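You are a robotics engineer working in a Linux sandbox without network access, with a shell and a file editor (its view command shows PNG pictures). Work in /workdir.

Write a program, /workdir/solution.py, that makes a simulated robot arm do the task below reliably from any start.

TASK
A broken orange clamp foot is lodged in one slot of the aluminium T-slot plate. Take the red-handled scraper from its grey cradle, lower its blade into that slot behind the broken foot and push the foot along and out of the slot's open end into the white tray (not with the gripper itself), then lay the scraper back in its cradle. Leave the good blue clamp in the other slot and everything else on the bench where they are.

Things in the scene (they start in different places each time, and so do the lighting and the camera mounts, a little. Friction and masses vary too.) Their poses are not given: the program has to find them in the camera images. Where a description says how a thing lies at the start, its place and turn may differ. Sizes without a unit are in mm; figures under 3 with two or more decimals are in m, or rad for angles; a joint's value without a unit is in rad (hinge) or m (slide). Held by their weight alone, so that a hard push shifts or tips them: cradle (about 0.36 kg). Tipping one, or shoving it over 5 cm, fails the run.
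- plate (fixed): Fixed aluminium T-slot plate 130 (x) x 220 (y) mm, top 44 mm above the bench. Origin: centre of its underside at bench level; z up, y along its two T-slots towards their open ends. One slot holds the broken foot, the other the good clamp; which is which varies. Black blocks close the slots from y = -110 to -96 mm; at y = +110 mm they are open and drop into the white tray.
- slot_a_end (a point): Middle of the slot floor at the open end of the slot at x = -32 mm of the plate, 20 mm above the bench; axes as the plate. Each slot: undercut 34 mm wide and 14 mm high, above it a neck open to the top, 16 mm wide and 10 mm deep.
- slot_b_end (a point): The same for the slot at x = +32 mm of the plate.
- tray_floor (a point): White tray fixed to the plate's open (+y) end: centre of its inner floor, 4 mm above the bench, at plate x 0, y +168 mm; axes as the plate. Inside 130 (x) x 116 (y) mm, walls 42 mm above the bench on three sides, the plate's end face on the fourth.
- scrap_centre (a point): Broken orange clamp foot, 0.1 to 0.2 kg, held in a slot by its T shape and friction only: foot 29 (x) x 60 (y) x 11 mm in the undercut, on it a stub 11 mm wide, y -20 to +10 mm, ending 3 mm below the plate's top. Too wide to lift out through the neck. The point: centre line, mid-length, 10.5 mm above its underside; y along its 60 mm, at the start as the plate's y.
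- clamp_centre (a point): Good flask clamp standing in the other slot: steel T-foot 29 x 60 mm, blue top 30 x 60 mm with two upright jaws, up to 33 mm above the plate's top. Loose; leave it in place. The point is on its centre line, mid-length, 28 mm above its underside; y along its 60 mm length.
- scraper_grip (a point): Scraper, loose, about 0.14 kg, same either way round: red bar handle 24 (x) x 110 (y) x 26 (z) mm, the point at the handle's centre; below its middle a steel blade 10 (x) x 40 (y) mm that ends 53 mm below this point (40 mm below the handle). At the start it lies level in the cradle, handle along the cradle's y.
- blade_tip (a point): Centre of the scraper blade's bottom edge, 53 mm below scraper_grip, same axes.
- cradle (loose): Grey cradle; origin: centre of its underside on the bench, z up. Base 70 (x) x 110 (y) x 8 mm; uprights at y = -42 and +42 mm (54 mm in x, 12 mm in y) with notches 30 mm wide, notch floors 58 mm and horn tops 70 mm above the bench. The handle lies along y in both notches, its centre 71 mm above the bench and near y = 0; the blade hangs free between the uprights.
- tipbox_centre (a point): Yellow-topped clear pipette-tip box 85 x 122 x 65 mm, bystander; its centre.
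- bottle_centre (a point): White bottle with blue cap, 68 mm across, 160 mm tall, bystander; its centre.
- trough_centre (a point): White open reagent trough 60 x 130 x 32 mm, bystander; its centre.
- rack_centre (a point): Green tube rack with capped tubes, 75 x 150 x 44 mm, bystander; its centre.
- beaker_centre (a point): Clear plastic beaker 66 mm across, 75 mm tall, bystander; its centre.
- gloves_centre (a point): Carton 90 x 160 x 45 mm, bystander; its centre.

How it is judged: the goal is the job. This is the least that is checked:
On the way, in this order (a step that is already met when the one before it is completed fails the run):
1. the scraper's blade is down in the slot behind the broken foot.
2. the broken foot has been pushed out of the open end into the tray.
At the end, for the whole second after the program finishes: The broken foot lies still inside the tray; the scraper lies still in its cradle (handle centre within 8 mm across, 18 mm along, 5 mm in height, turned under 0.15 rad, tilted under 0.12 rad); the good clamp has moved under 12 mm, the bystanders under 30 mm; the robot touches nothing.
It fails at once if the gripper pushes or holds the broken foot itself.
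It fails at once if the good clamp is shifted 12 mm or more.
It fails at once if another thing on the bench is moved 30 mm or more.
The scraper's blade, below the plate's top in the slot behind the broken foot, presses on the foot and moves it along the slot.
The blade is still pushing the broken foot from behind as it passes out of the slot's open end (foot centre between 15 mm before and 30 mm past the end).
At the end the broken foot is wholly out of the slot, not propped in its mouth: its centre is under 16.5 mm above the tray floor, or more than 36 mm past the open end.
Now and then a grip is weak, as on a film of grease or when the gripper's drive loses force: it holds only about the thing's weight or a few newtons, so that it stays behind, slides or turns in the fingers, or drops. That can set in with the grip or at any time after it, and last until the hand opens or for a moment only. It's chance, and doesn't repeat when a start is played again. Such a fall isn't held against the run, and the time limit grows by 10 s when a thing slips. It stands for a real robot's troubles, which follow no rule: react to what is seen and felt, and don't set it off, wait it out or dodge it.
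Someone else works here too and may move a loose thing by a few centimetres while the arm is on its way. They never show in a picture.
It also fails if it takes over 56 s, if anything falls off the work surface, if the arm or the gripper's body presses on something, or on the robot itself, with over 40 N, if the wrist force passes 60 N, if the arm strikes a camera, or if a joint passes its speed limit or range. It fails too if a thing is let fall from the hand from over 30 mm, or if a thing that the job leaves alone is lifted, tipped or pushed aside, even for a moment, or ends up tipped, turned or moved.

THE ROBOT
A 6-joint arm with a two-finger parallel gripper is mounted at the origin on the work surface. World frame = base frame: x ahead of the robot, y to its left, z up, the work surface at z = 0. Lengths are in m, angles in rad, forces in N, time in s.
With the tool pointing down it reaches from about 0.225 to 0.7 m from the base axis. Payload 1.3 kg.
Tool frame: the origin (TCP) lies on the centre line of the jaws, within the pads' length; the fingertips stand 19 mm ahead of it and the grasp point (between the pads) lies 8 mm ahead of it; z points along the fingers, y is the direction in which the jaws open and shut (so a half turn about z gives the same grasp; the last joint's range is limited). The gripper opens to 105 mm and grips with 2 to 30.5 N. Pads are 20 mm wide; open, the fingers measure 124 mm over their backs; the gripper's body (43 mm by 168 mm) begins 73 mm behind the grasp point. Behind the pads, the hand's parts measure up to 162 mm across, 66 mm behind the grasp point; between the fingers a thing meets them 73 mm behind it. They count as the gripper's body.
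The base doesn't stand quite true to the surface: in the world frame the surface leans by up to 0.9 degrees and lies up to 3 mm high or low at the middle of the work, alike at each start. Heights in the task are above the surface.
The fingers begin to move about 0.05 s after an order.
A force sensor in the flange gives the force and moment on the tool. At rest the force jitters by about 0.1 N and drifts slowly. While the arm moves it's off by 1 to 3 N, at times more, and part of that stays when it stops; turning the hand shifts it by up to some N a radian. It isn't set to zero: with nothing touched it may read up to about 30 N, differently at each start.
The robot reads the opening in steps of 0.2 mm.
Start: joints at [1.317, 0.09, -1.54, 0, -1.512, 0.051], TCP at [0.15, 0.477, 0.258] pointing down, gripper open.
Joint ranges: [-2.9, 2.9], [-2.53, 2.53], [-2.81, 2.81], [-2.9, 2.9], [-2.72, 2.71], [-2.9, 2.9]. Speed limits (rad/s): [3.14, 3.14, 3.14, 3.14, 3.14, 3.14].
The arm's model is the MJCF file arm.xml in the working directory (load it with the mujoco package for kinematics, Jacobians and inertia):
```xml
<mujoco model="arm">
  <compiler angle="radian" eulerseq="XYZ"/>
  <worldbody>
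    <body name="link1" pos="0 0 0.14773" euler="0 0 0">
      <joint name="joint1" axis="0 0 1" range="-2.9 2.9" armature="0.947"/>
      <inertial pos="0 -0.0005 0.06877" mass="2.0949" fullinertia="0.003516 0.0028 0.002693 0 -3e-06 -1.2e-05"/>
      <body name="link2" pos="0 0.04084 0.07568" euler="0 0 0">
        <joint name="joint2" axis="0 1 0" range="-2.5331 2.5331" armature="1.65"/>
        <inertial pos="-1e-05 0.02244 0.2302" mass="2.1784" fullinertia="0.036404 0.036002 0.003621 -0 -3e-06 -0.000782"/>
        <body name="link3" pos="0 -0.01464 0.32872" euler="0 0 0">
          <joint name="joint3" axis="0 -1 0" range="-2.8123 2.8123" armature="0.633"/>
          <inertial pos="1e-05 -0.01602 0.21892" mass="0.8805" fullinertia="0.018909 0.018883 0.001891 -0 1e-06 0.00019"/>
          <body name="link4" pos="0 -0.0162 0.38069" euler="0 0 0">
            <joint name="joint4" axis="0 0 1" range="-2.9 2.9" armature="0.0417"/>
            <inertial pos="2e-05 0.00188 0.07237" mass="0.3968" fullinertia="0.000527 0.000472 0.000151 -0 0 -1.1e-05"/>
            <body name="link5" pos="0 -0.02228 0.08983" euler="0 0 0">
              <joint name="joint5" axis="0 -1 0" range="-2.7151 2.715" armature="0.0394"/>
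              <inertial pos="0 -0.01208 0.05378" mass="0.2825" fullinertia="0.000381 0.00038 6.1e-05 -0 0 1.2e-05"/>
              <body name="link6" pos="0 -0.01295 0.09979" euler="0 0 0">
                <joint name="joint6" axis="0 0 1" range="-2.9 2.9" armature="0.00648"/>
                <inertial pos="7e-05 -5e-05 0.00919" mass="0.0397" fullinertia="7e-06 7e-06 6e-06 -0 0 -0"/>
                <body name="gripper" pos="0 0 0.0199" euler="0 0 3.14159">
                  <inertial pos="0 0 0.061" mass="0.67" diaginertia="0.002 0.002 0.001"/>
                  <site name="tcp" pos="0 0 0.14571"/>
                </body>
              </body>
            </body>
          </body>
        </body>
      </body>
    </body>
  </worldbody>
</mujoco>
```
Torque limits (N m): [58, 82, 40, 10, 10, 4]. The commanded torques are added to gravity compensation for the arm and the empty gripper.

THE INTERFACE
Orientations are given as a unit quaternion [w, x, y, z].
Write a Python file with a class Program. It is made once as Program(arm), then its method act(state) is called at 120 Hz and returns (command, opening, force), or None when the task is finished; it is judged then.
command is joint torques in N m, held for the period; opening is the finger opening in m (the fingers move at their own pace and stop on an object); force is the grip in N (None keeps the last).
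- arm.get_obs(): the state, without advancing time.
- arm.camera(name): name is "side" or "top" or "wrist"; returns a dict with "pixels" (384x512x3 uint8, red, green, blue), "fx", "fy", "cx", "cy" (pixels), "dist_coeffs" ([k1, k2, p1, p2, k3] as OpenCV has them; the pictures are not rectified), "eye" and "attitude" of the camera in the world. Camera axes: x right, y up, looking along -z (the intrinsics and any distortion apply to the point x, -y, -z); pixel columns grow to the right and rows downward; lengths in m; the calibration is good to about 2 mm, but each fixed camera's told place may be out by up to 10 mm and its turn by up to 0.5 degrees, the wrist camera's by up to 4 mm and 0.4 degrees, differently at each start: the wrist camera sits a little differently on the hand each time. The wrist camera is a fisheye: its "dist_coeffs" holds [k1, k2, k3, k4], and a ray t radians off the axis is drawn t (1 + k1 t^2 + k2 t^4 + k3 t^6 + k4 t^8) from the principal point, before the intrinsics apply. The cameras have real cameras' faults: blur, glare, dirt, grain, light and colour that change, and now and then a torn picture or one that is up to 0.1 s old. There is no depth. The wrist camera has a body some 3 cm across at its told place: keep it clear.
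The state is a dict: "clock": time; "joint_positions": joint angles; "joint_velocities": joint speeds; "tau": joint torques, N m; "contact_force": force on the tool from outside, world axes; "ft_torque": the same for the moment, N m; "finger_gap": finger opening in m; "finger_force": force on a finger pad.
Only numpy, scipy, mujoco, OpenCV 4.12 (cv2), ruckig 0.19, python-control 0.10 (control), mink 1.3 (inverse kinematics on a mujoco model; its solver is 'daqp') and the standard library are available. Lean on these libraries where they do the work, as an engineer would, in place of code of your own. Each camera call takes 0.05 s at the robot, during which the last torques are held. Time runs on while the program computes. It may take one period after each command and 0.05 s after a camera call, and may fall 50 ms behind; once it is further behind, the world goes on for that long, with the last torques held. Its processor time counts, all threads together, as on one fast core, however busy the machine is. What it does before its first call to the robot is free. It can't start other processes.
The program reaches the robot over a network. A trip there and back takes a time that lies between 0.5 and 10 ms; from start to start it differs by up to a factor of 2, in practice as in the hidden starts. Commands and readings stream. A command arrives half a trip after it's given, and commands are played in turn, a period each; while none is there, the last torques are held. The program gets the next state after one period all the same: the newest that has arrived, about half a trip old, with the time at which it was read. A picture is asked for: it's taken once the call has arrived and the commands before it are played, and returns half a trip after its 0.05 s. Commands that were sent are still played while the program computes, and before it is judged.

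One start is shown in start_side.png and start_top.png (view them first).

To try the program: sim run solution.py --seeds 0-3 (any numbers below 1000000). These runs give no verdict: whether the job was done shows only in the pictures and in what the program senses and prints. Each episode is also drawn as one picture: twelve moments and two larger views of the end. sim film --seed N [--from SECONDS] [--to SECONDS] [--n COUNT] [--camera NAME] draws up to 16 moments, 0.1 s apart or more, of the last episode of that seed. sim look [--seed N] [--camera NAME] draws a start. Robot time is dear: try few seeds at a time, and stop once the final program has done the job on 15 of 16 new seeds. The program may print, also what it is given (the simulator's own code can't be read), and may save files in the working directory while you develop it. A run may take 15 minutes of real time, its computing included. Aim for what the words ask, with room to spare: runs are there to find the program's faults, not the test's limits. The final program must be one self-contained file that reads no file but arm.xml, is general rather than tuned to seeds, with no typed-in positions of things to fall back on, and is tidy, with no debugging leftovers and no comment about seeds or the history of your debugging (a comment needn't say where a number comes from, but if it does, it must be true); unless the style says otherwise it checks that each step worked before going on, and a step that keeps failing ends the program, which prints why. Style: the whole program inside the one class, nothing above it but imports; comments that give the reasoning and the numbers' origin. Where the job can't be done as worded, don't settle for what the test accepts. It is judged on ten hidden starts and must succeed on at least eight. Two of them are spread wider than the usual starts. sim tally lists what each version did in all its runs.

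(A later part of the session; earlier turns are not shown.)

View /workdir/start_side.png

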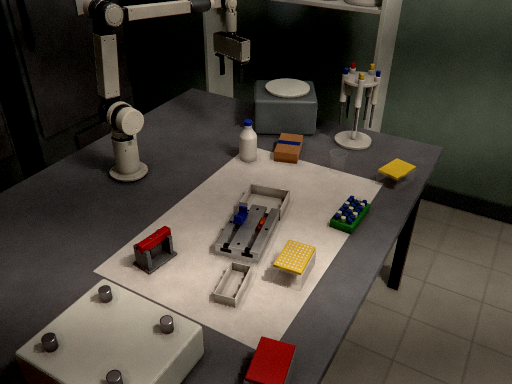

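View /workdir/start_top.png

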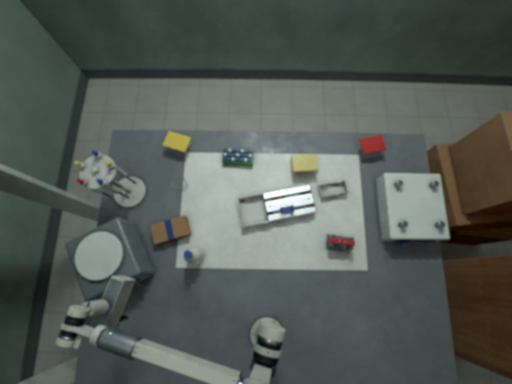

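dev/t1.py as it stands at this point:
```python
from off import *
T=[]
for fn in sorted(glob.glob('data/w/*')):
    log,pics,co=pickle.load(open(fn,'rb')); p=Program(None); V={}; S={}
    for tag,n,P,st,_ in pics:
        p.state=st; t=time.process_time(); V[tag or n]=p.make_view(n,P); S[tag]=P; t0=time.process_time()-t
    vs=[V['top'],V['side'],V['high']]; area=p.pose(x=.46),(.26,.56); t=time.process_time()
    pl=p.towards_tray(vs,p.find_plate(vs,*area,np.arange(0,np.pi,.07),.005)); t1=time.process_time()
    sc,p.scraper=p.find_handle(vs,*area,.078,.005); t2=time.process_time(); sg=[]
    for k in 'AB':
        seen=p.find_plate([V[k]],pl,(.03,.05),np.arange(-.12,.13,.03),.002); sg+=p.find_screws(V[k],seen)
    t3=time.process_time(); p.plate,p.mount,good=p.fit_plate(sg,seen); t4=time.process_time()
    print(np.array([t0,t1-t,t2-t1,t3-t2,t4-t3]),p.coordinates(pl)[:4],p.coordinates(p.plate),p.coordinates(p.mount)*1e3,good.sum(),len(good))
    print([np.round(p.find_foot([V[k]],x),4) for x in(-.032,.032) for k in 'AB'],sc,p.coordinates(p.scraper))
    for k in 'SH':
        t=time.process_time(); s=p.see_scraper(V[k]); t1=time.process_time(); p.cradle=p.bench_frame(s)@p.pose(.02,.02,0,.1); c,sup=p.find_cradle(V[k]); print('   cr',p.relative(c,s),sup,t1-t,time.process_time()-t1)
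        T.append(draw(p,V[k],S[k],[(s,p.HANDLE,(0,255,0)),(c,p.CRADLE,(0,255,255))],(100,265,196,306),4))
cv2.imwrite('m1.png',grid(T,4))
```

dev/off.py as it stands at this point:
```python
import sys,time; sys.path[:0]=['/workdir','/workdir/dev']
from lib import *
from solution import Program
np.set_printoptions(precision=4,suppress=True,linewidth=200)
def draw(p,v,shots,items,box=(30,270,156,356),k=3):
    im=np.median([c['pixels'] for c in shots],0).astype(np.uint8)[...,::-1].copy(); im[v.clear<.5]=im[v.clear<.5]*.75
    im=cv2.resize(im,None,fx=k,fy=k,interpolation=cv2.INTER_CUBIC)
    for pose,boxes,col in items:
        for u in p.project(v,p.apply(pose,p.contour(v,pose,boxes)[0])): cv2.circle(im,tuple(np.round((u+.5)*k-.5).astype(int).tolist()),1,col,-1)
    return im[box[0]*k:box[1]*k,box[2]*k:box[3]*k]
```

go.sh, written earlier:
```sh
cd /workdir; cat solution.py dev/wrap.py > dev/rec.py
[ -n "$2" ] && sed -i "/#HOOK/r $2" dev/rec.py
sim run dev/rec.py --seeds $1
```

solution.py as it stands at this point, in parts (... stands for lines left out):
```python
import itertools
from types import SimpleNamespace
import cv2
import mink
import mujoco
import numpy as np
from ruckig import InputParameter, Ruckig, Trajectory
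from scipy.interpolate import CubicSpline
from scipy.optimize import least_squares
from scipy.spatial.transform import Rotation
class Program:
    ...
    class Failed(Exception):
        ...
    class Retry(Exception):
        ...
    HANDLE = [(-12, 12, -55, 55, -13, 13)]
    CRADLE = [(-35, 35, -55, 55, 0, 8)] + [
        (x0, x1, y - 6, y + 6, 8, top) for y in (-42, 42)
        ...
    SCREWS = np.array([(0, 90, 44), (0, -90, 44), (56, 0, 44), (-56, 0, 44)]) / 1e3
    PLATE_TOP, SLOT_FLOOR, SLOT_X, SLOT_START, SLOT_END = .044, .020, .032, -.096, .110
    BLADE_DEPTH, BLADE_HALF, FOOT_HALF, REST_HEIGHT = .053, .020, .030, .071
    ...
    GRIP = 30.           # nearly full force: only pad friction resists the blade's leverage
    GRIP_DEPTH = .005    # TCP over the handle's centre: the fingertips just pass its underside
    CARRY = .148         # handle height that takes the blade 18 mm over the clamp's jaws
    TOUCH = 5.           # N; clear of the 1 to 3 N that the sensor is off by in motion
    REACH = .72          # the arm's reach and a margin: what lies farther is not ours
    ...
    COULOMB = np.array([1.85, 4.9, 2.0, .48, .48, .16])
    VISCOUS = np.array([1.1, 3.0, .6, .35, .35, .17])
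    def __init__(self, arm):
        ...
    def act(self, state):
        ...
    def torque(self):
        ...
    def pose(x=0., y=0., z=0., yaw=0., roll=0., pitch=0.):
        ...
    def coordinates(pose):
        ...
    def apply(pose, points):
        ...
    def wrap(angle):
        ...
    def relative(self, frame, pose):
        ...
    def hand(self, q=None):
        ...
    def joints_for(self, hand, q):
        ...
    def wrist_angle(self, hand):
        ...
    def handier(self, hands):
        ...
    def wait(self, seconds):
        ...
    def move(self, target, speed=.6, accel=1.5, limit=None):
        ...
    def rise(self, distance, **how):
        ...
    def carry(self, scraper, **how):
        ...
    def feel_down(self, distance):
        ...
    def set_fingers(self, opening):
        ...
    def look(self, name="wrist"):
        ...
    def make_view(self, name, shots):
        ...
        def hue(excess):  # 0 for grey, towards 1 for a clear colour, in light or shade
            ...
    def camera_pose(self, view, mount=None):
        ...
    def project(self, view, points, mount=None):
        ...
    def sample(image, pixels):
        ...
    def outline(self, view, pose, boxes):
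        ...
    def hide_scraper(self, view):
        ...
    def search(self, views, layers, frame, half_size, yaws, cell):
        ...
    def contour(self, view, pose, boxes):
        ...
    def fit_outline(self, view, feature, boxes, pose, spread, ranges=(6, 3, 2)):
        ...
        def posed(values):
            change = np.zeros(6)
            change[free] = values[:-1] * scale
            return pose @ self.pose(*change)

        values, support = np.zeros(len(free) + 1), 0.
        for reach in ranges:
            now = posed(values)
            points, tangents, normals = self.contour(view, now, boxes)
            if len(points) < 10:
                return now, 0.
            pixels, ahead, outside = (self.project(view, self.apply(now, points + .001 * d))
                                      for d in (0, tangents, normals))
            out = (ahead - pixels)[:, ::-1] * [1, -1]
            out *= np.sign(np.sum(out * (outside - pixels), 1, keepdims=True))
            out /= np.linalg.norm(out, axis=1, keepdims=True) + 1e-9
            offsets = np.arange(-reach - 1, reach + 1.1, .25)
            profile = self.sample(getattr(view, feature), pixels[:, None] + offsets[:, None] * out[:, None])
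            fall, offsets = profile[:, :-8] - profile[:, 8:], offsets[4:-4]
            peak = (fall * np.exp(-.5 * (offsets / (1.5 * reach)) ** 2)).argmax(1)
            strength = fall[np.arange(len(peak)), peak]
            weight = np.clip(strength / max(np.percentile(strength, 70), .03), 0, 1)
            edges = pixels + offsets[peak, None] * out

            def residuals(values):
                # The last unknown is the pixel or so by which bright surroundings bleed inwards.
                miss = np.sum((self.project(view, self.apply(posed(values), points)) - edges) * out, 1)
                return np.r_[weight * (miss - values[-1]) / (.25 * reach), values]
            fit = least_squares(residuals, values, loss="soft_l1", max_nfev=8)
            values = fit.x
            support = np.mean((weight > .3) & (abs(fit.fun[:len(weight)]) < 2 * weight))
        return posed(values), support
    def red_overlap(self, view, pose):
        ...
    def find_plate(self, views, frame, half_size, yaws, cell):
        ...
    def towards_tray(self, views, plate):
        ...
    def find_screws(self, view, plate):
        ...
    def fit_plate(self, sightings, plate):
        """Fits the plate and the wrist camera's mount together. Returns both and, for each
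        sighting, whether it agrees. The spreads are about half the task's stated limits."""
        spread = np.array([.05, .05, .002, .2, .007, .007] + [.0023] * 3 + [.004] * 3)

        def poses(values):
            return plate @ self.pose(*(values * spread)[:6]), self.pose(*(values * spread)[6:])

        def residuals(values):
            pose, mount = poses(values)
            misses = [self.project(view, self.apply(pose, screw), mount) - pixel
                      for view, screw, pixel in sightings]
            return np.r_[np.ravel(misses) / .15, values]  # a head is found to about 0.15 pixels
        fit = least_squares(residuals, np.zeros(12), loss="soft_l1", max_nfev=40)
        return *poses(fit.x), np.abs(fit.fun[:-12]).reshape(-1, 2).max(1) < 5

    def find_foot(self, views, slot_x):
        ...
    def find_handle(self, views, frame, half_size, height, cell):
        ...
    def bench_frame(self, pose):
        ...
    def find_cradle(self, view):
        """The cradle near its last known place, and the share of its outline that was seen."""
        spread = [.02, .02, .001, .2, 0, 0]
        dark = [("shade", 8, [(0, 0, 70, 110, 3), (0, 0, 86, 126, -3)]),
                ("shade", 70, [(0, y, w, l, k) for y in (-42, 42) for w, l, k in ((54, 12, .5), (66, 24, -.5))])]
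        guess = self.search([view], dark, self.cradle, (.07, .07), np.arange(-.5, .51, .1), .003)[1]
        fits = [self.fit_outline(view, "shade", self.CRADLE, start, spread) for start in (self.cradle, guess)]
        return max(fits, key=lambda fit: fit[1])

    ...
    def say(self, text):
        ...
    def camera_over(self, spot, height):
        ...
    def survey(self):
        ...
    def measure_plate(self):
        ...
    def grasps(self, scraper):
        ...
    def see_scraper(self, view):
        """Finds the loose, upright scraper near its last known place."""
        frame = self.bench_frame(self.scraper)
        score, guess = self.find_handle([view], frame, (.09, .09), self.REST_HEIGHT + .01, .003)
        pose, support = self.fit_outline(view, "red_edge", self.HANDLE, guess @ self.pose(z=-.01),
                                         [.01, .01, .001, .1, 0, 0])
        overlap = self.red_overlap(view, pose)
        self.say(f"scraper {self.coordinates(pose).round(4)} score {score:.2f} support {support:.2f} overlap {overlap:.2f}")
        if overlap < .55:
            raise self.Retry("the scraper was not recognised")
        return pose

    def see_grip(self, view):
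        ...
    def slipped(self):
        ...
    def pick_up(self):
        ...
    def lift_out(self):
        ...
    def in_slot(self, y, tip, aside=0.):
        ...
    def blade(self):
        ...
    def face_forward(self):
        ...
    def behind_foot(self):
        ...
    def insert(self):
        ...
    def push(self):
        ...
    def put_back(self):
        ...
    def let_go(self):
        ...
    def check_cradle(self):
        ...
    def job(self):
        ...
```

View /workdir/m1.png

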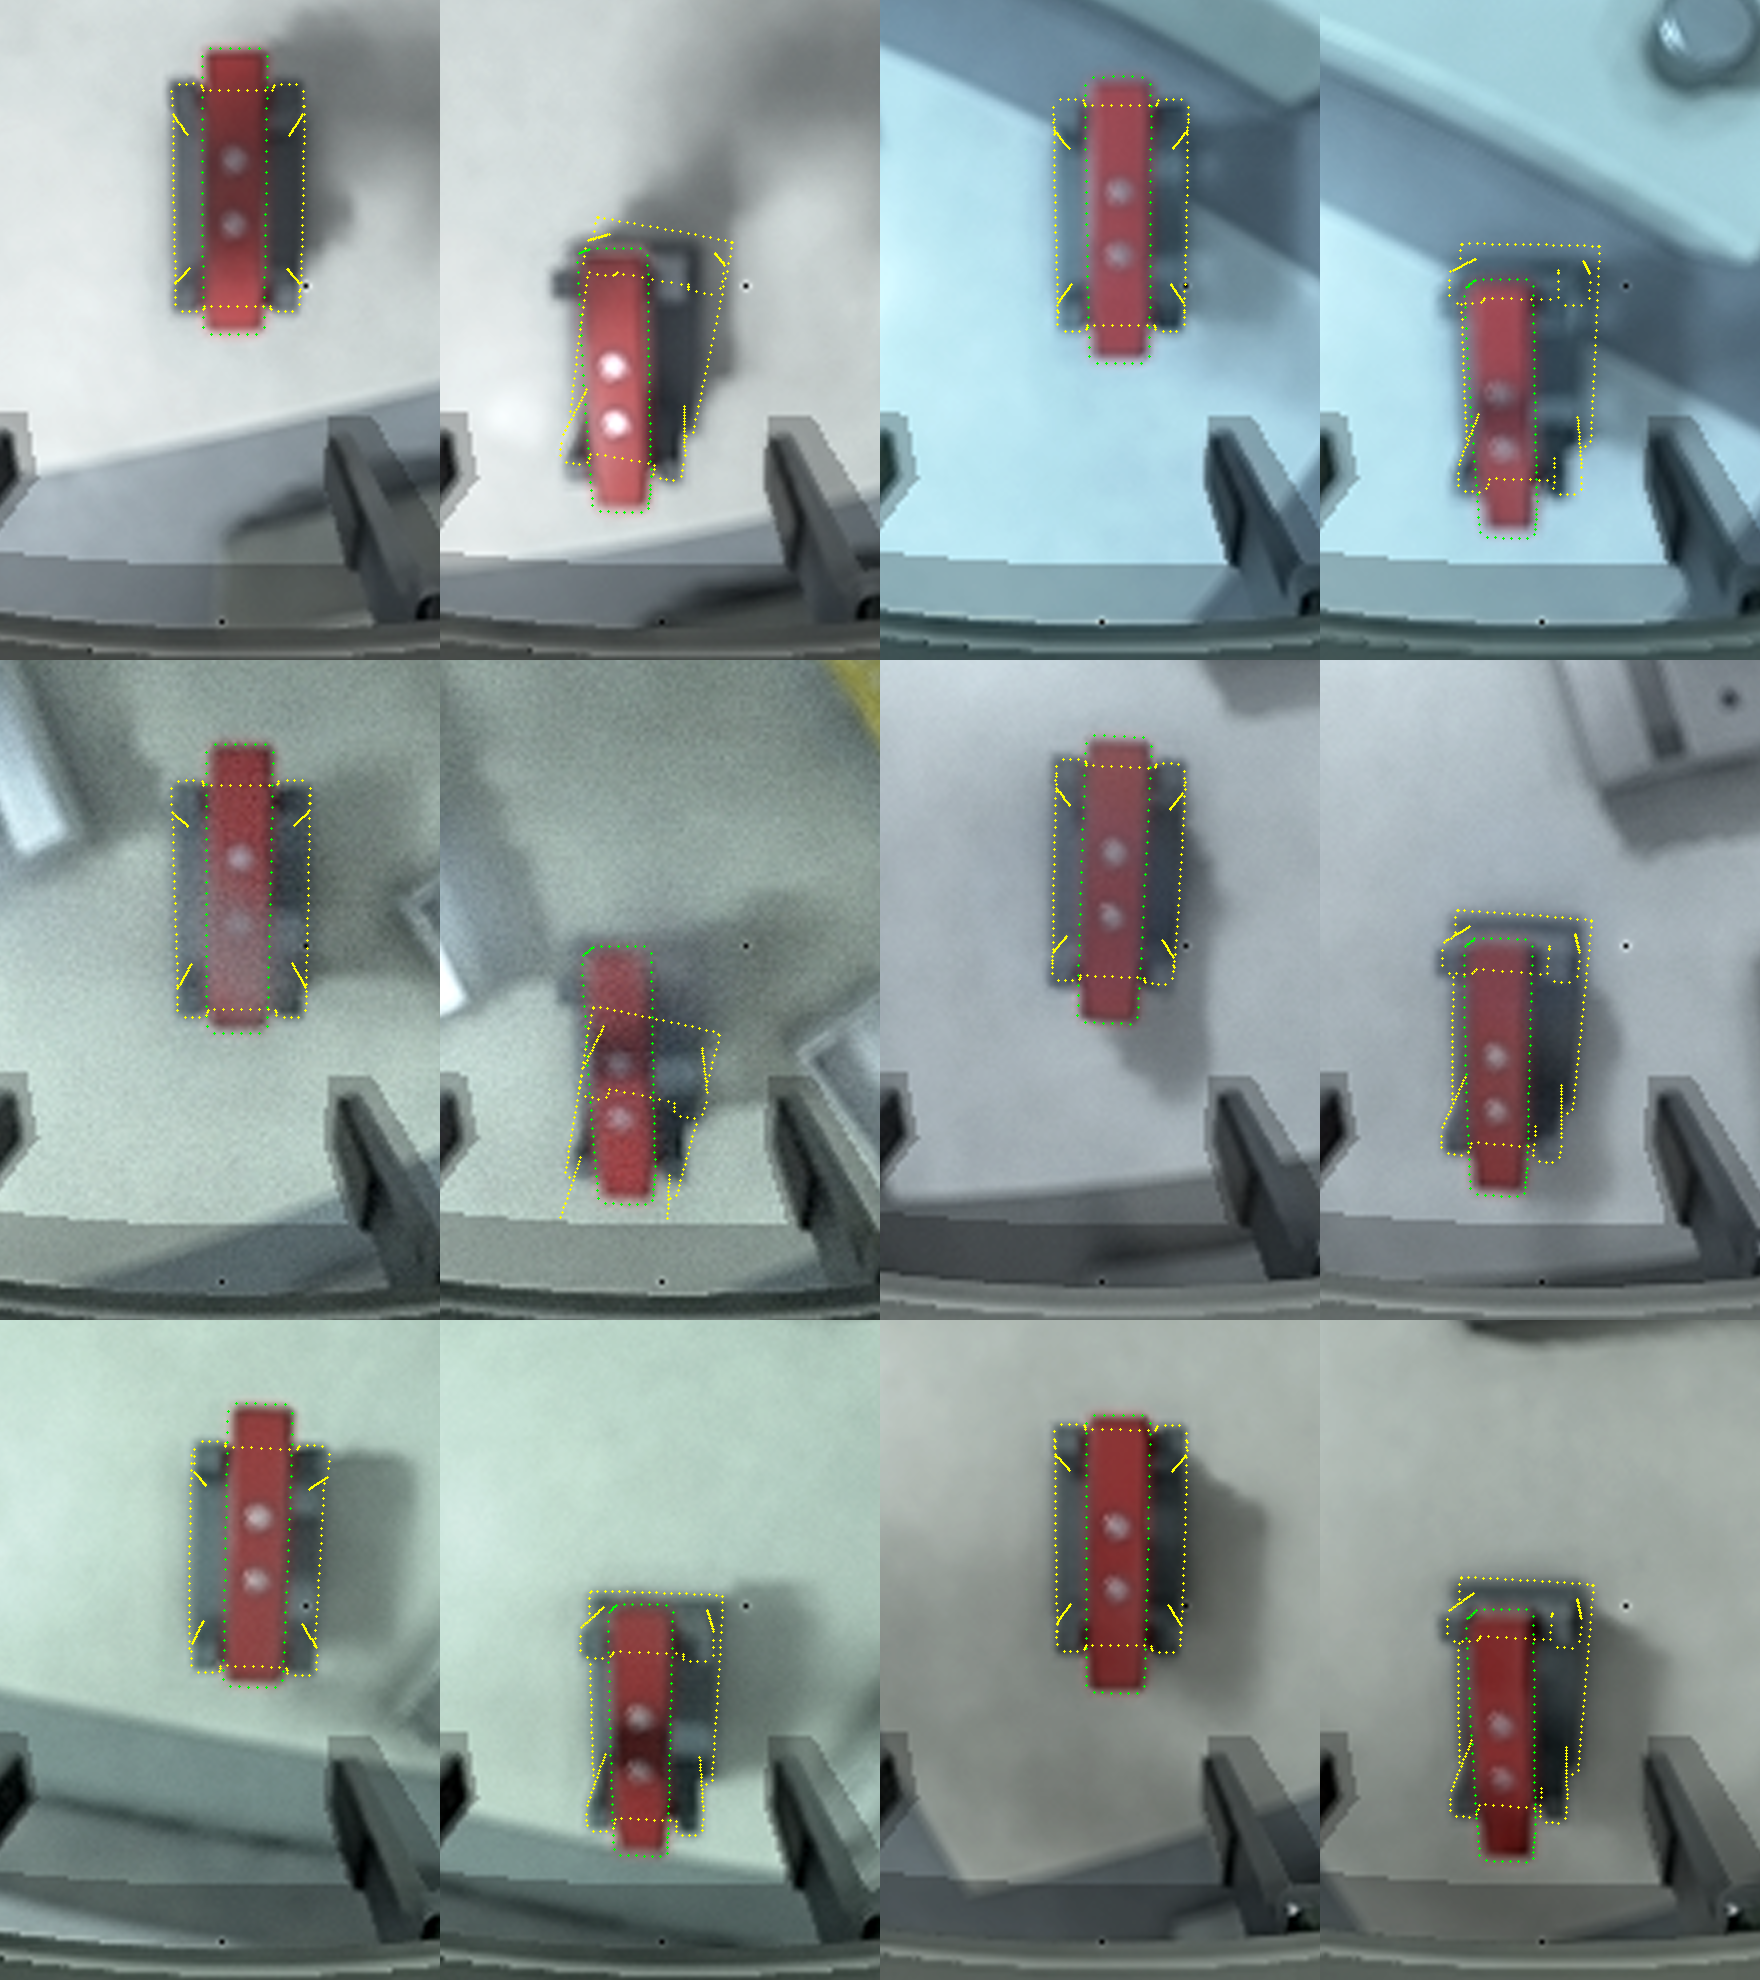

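```bash
cd /workdir; python - <<'E'
s=open('solution.py').read()
def R(a,b):
    global s
    assert a in s,a; s=s.replace(a,b)
R("""            out /= np.linalg.norm(out, axis=1, keepdims=True) + 1e-9
""","""            length = np.linalg.norm(out, axis=1) + 1e-9
            out /= length[:, None]
""")
R("""            edges = pixels +""","""            share = length / length.sum()  # an edge seen end-on counts for little
            edges = pixels +""")
R("""                return np.r_[weight * (miss - values[-1]) / (.25 * reach), values]
            fit = least_squares(residuals, values, loss="soft_l1", max_nfev=8)
            values = fit.x
            support = np.mean((weight > .3) & (abs(fit.fun[:len(weight)]) < 2 * weight))
""","""                return miss - values[-1]

            # arcsinh tames false edges while the spreads keep their full pull.
            trust = weight * np.sqrt(share * len(share))
            values = least_squares(lambda v: np.r_[trust * np.arcsinh(misses(v) / (.25 * reach)), v],
                                   values, max_nfev=10).x
            support = share @ ((weight > .3) & (abs(misses(values)) < 1))
""")
R("""            def residuals(values):
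                # The last""","""            def misses(values):
                # The last""")
R("np.r_[np.ravel(misses) / .15, values]","np.r_[np.arcsinh(np.ravel(misses) / .15), values]")
R('np.zeros(12), loss="soft_l1",','np.zeros(12),')
R(".max(1) < 5",".max(1) < 2.3")
R("[.02, .02, .001, .2, 0, 0]","[.02, .02, 0, .2, 0, 0]")
R("[.01, .01, .001, .1, 0, 0]","[.01, .01, 0, .1, 0, 0]")
open('solution.py','w').write(s)
E
python dev/t1.py | grep -v array; bash dev/go.sh 1-2
```

```text
[0.0182 0.2039 0.0412 0.1416 0.0587] [ 0.585 -0.015  0.     0.14 ] [ 0.5851 -0.0034 -0.001   0.1425  0.0023  0.0005] [ 1.8791 -1.4377 -1.8107  0.3522 -0.1061  1.1481] 7 8
  9.6 s  scraper [ 0.463  -0.3186  0.0694 -0.2489  0.0019  0.0013] score 0.92 support 1.00 overlap 0.89
   cr [-0.0006  0.0009  0.071  -0.0034  0.      0.    ] 0.8286156383112996 0.048212971000000104 0.09927758500000006
  9.6 s  scraper [ 0.4636 -0.3159  0.0694 -0.2461  0.0019  0.0013] score 0.88 support 0.96 overlap 0.87
   cr [-0.0085 -0.0042  0.071   0.2033  0.      0.    ] 0.4502566573224387 0.04273555799999995 0.10840268900000005
[0.02   0.2033 0.0419 0.1426 0.0522] [ 0.535   0.165   0.     -0.1316] [ 0.531   0.1635 -0.0006 -0.1335  0.0039 -0.0015] [ 2.2914 -0.4164 -0.9515  0.395   2.6342  1.2994] 8 8
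  9.6 s  scraper [ 0.4522 -0.4215  0.0681  0.5072  0.0023 -0.0035] score 0.95 support 0.94 overlap 0.88
   cr [ 0.0004  0.0033  0.071   0.0018  0.     -0.    ] 0.6745299395533202 0.043623363000000026 0.10681574699999974
  9.6 s  scraper [ 0.4515 -0.4217  0.0681 -2.6431 -0.0023  0.0035] score 0.93 support 0.93 overlap 0.89
   cr [-0.0044 -0.0051  0.071  -0.0047  0.      0.    ] 0.654922741548325 0.04354637299999986 0.1061638730000003
[0.0177 0.2005 0.0432 0.1394 0.0703] [ 0.47   -0.07    0.     -0.0616] [ 0.4691 -0.0719 -0.0005 -0.0615  0.0032  0.0002] [ 0.315  -0.4377 -0.8682  0.052   1.5892  0.175 ] 8 8
  9.4 s  scraper [ 0.5855 -0.245   0.0699 -0.4518  0.0029  0.0014] score 0.79 support 0.96 overlap 0.88
   cr [-0.001   0.0038  0.071  -0.0032  0.      0.    ] 0.6951683688147436 0.025882117000000093 0.06586108499999987
  9.4 s  scraper [ 0.5865 -0.2438  0.0699  2.6969 -0.0029 -0.0013] score 0.88 support 0.97 overlap 0.87
   cr [ 0.0089 -0.0529  0.071   0.1952  0.      0.    ] 0.42062298562683464 0.02783389699999983 0.06693776599999968
[0.0163 0.1959 0.039  0.1267 0.0507] [ 0.565 -0.025  0.     0.14 ] [ 0.5681 -0.0258 -0.001   0.1389  0.0038  0.0042] [-0.4817 -0.3077 -1.4237 -0.0345 -1.8216 -0.1172] 8 8
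  9.5 s  scraper [ 0.4612 -0.2587  0.0698 -0.1851  0.0023  0.0052] score 0.86 support 1.00 overlap 0.91
   cr [-0.0006 -0.003   0.071  -0.0065  0.      0.    ] 0.7923492168474138 0.042417196999999796 0.0711687680000006
  9.5 s  scraper [ 0.4616 -0.2579  0.0698 -0.1826  0.0023  0.0052] score 0.91 support 1.00 overlap 0.90
   cr [-0.0008 -0.0035  0.071   0.0165  0.      0.    ] 0.6681023326584403 0.04120025699999985 0.08258130300000044
[0.0138 0.1426 0.0311 0.1155 0.0374] [ 0.57    0.005   0.     -0.2016] [ 0.5749  0.0033 -0.0018 -0.2344  0.0025 -0.0014] [-0.247  -2.6613 -3.3596 -0.1547  2.1373 -0.4968] 8 8
  9.7 s  scraper [ 0.5632 -0.3373  0.0684 -2.9672 -0.0017  0.0023] score 0.95 support 0.91 overlap 0.90
   cr [ 0.0008 -0.0043  0.071   0.0049  0.      0.    ] 0.7319085426250331 0.03133519699999976 0.0663452910000002
  9.7 s  scraper [ 0.5638 -0.3374  0.0684 -2.9658 -0.0017  0.0023] score 0.96 support 0.90 overlap 0.90
   cr [ 0.0004 -0.0021  0.071   0.005   0.      0.    ] 0.5919180057031143 0.02954017200000081 0.06747685299999961
[0.0155 0.1441 0.0299 0.1056 0.0448] [ 0.575   0.035   0.     -0.1316] [ 0.5763  0.03   -0.002  -0.1736  0.0068 -0.0015] [ 3.546  -2.1735 -3.4474  0.7762  0.482   2.5545] 8 8
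  9.6 s  scraper [ 0.4532 -0.2633  0.0668 -0.3548  0.0069 -0.0002] score 0.97 support 0.91 overlap 0.90
   cr [-0.0003 -0.0075  0.071  -0.0015  0.      0.    ] 0.751076932025216 0.029370617999999737 0.07099248000000014
  9.6 s  scraper [ 0.4539 -0.2619  0.0668 -0.3504  0.0069 -0.0002] score 0.97 support 1.00 overlap 0.91
   cr [-0.0009 -0.006   0.071   0.0207  0.      0.    ] 0.6947443110016964 0.02998536499999993 0.07135757100000006
seed 1: ran (37.34 s, 0.4 s of it while the program computed)
  peaks (forces smoothed over 0.04 s; joint_speed as a share of its limit): {'wrist_N': 4.2, 'joint_speed': 0.77}
  printed:
      5.7 s  plate [ 0.6236 -0.0197 -0.0011  0.2264  0.0051 -0.0026] mount [ 0.0036 -0.0016 -0.002   0.0007  0.0017  0.0029] foot 0.032 0.0010 0.79 8/8
      7.0 s  scraper [ 0.5648 -0.2892  0.0683 -0.3621  0.0056  0.0007] score 0.98 support 0.93 overlap 0.88
      7.7 s  scraper [ 0.5648 -0.288   0.0683 -0.3599  0.0056  0.0007] score 0.97 support 1.00 overlap 0.93
      8.8 s  scraper [ 5.6530e-01 -2.8700e-01  6.8300e-02  2.7789e+00 -5.6000e-03 -7.0000e-04] score 0.79 support 1.00 overlap 0.92
      9.4 s  grip [ 7.0000e-04  0.0000e+00 -4.7000e-03 -1.5708e+00  2.3600e-02  0.0000e+00] overlap 0.93 gap 0.0238
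     10.5 s  grip [-6.0000e-04  0.0000e+00 -7.5000e-03 -1.5708e+00  3.2000e-02  0.0000e+00] overlap 0.95 gap 0.0238
     11.9 s  grip [-1.0000e-03 -0.0000e+00 -6.9000e-03 -1.5708e+00  8.7000e-03  0.0000e+00] overlap 0.93 gap 0.0238
     11.9 s  foot -0.0010 0.67
     14.3 s  insert True [ 0.032  -0.0614  0.0192]
     15.5 s  grip [ 0.      0.     -0.0057 -1.5708  0.027   0.    ] overlap 0.93 gap 0.0238
     15.5 s  push False [ 0.0318 -0.032   0.0244]
     17.5 s  grip [ 0.      0.     -0.0057 -1.5708  0.0262  0.    ] overlap 0.92 gap 0.0238
     17.5 s  push False [0.0319 0.0351 0.0231]
     19.6 s  grip [-1.0000e-03 -0.0000e+00 -4.7000e-03 -1.5708e+00  1.0000e-02  0.0000e+00] overlap 0.79 gap 0.0238
     19.6 s  push False [0.0318 0.103  0.0241]
     20.7 s  grip [ 6.0000e-04 -0.0000e+00 -6.1000e-03 -1.5708e+00  4.1500e-02  0.0000e+00] overlap 0.93 gap 0.0238
     20.7 s  tray 0.84 0.1420
     21.1 s  trying again: the foot is not in the tray
     22.5 s  scraper [ 0.6445  0.0265  0.0702  0.2356  0.0051 -0.0026] score 0.98 support 1.00 overlap 0.91
     23.7 s  scraper [ 6.4410e-01  2.6400e-02  7.0200e-02 -2.9238e+00 -5.1000e-03  2.5000e-03] score 0.79 support 1.00 overlap 0.94
     24.2 s  grip [ 3.0000e-04  0.0000e+00 -3.7000e-03 -1.5708e+00  4.0400e-02  0.0000e+00] overlap 0.93 gap 0.0238
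     26.7 s  grip [-5.0000e-04  0.0000e+00 -1.9000e-03 -1.5708e+00  1.2600e-02  0.0000e+00] overlap 0.78 gap 0.0238
     26.7 s  push False [0.0309 0.1156 0.0253]
     27.9 s  grip [ 3.0000e-04  0.0000e+00 -3.0000e-03 -1.5708e+00  3.2800e-02  0.0000e+00] overlap 0.94 gap 0.0238
     27.9 s  tray 0.82 0.1540
     29.0 s  grip [-0.0018 -0.     -0.0037 -1.5708  0.004   0.    ] overlap 0.95 gap 0.0238
     30.7 s  grip [ 0.0000e+00 -0.0000e+00 -9.0000e-04 -1.5708e+00  1.4900e-02  0.0000e+00] overlap 0.90 gap 0.0238
     30.7 s  cradle [ 0.0011  0.0027 -0.      0.0033  0.      0.    ] 0.79
     31.8 s  grip [-1.1000e-03 -0.0000e+00 -4.1000e-03 -1.5708e+00  3.6700e-02  0.0000e+00] overlap 0.94 gap 0.0238
     31.8 s  cradle again [ 0.0059  0.0044  0.     -0.0594  0.      0.    ] 0.73
     34.1 s  laid False 0.0706
     35.9 s  scraper [ 0.5673 -0.2845  0.0683 -0.3517  0.0056  0.0006] score 0.98 support 0.97 overlap 0.90
     35.9 s  final -0.0001 0.0003 0.008
     35.9 s  done
    data/r/1799215642507.pkl
seed 2: ran (7.3 s, 0.15 s of it while the program computed)
  peaks (forces smoothed over 0.04 s; joint_speed as a share of its limit): {'wrist_N': 1.12, 'joint_speed': 0.76}
  printed:
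    Giving up at 5.8 s: no orange foot shows in either slot
    data/r/1799215608733.pkl
seed 1 drawn, picture: /workdir/pics/film_29_1.png
seed 2 drawn, picture: /workdir/pics/film_29_2.png
2 run
```

View /workdir/pics/film_29_1.png

```bash
cd /workdir; cat > dev/show.py <<'E'
from off import *
import matplotlib; matplotlib.use('Agg'); import matplotlib.pyplot as plt
def load(fn): return pickle.load(open(sorted(glob.glob(f'/workdir/data/r/*{fn}*'))[-1],'rb'))
def restore(d):
    p=Program(None); p.state=d['state']
    for k in('plate','cradle','scraper','held','mount','slot_x','foot_y'): setattr(p,k,d[k])
    return p,p.make_view(d['name'],d['shots'])
if __name__=='__main__':
    L,pics,txt=load(sys.argv[1]); T=[]; t0,t1=map(float,sys.argv[2:4]) if len(sys.argv)>2 else (0,99)
    for d in pics[2:]:
        if not t0<=d['state']['clock']<=t1: continue
        im=np.median([c['pixels'] for c in d['shots']],0).astype(np.uint8)[50:260,176:326,::-1]; im=cv2.resize(im,None,fx=2,fy=2,interpolation=cv2.INTER_CUBIC)
        cv2.putText(im,'%.1f'%d['state']['clock'],(5,20),0,.7,(0,255,255),2); T.append(im)
    cv2.imwrite('m1.png',grid(T,6))
    L=L[(L[:,0]>=t0)&(L[:,0]<=t1)];t=L[:,0]; f,A=plt.subplots(6,figsize=(18,12),sharex=True)
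    A[0].plot(t,L[:,13:16]);A[1].plot(t,L[:,16:19]);A[2].plot(t,L[:,19]*1e3);A[3].plot(t,L[:,20]);A[4].plot(t,L[:,21:24]);A[5].plot(t,(L[:,21:24]-L[:,24:27])*1e3)
    for a in A:a.grid()
    plt.tight_layout();plt.savefig('m2.png',dpi=80)
E
python dev/show.py 608733; cp m1.png m3.png; python dev/show.py 642507
```

View /workdir/m1.png

View /workdir/m2.png

View /workdir/m3.png

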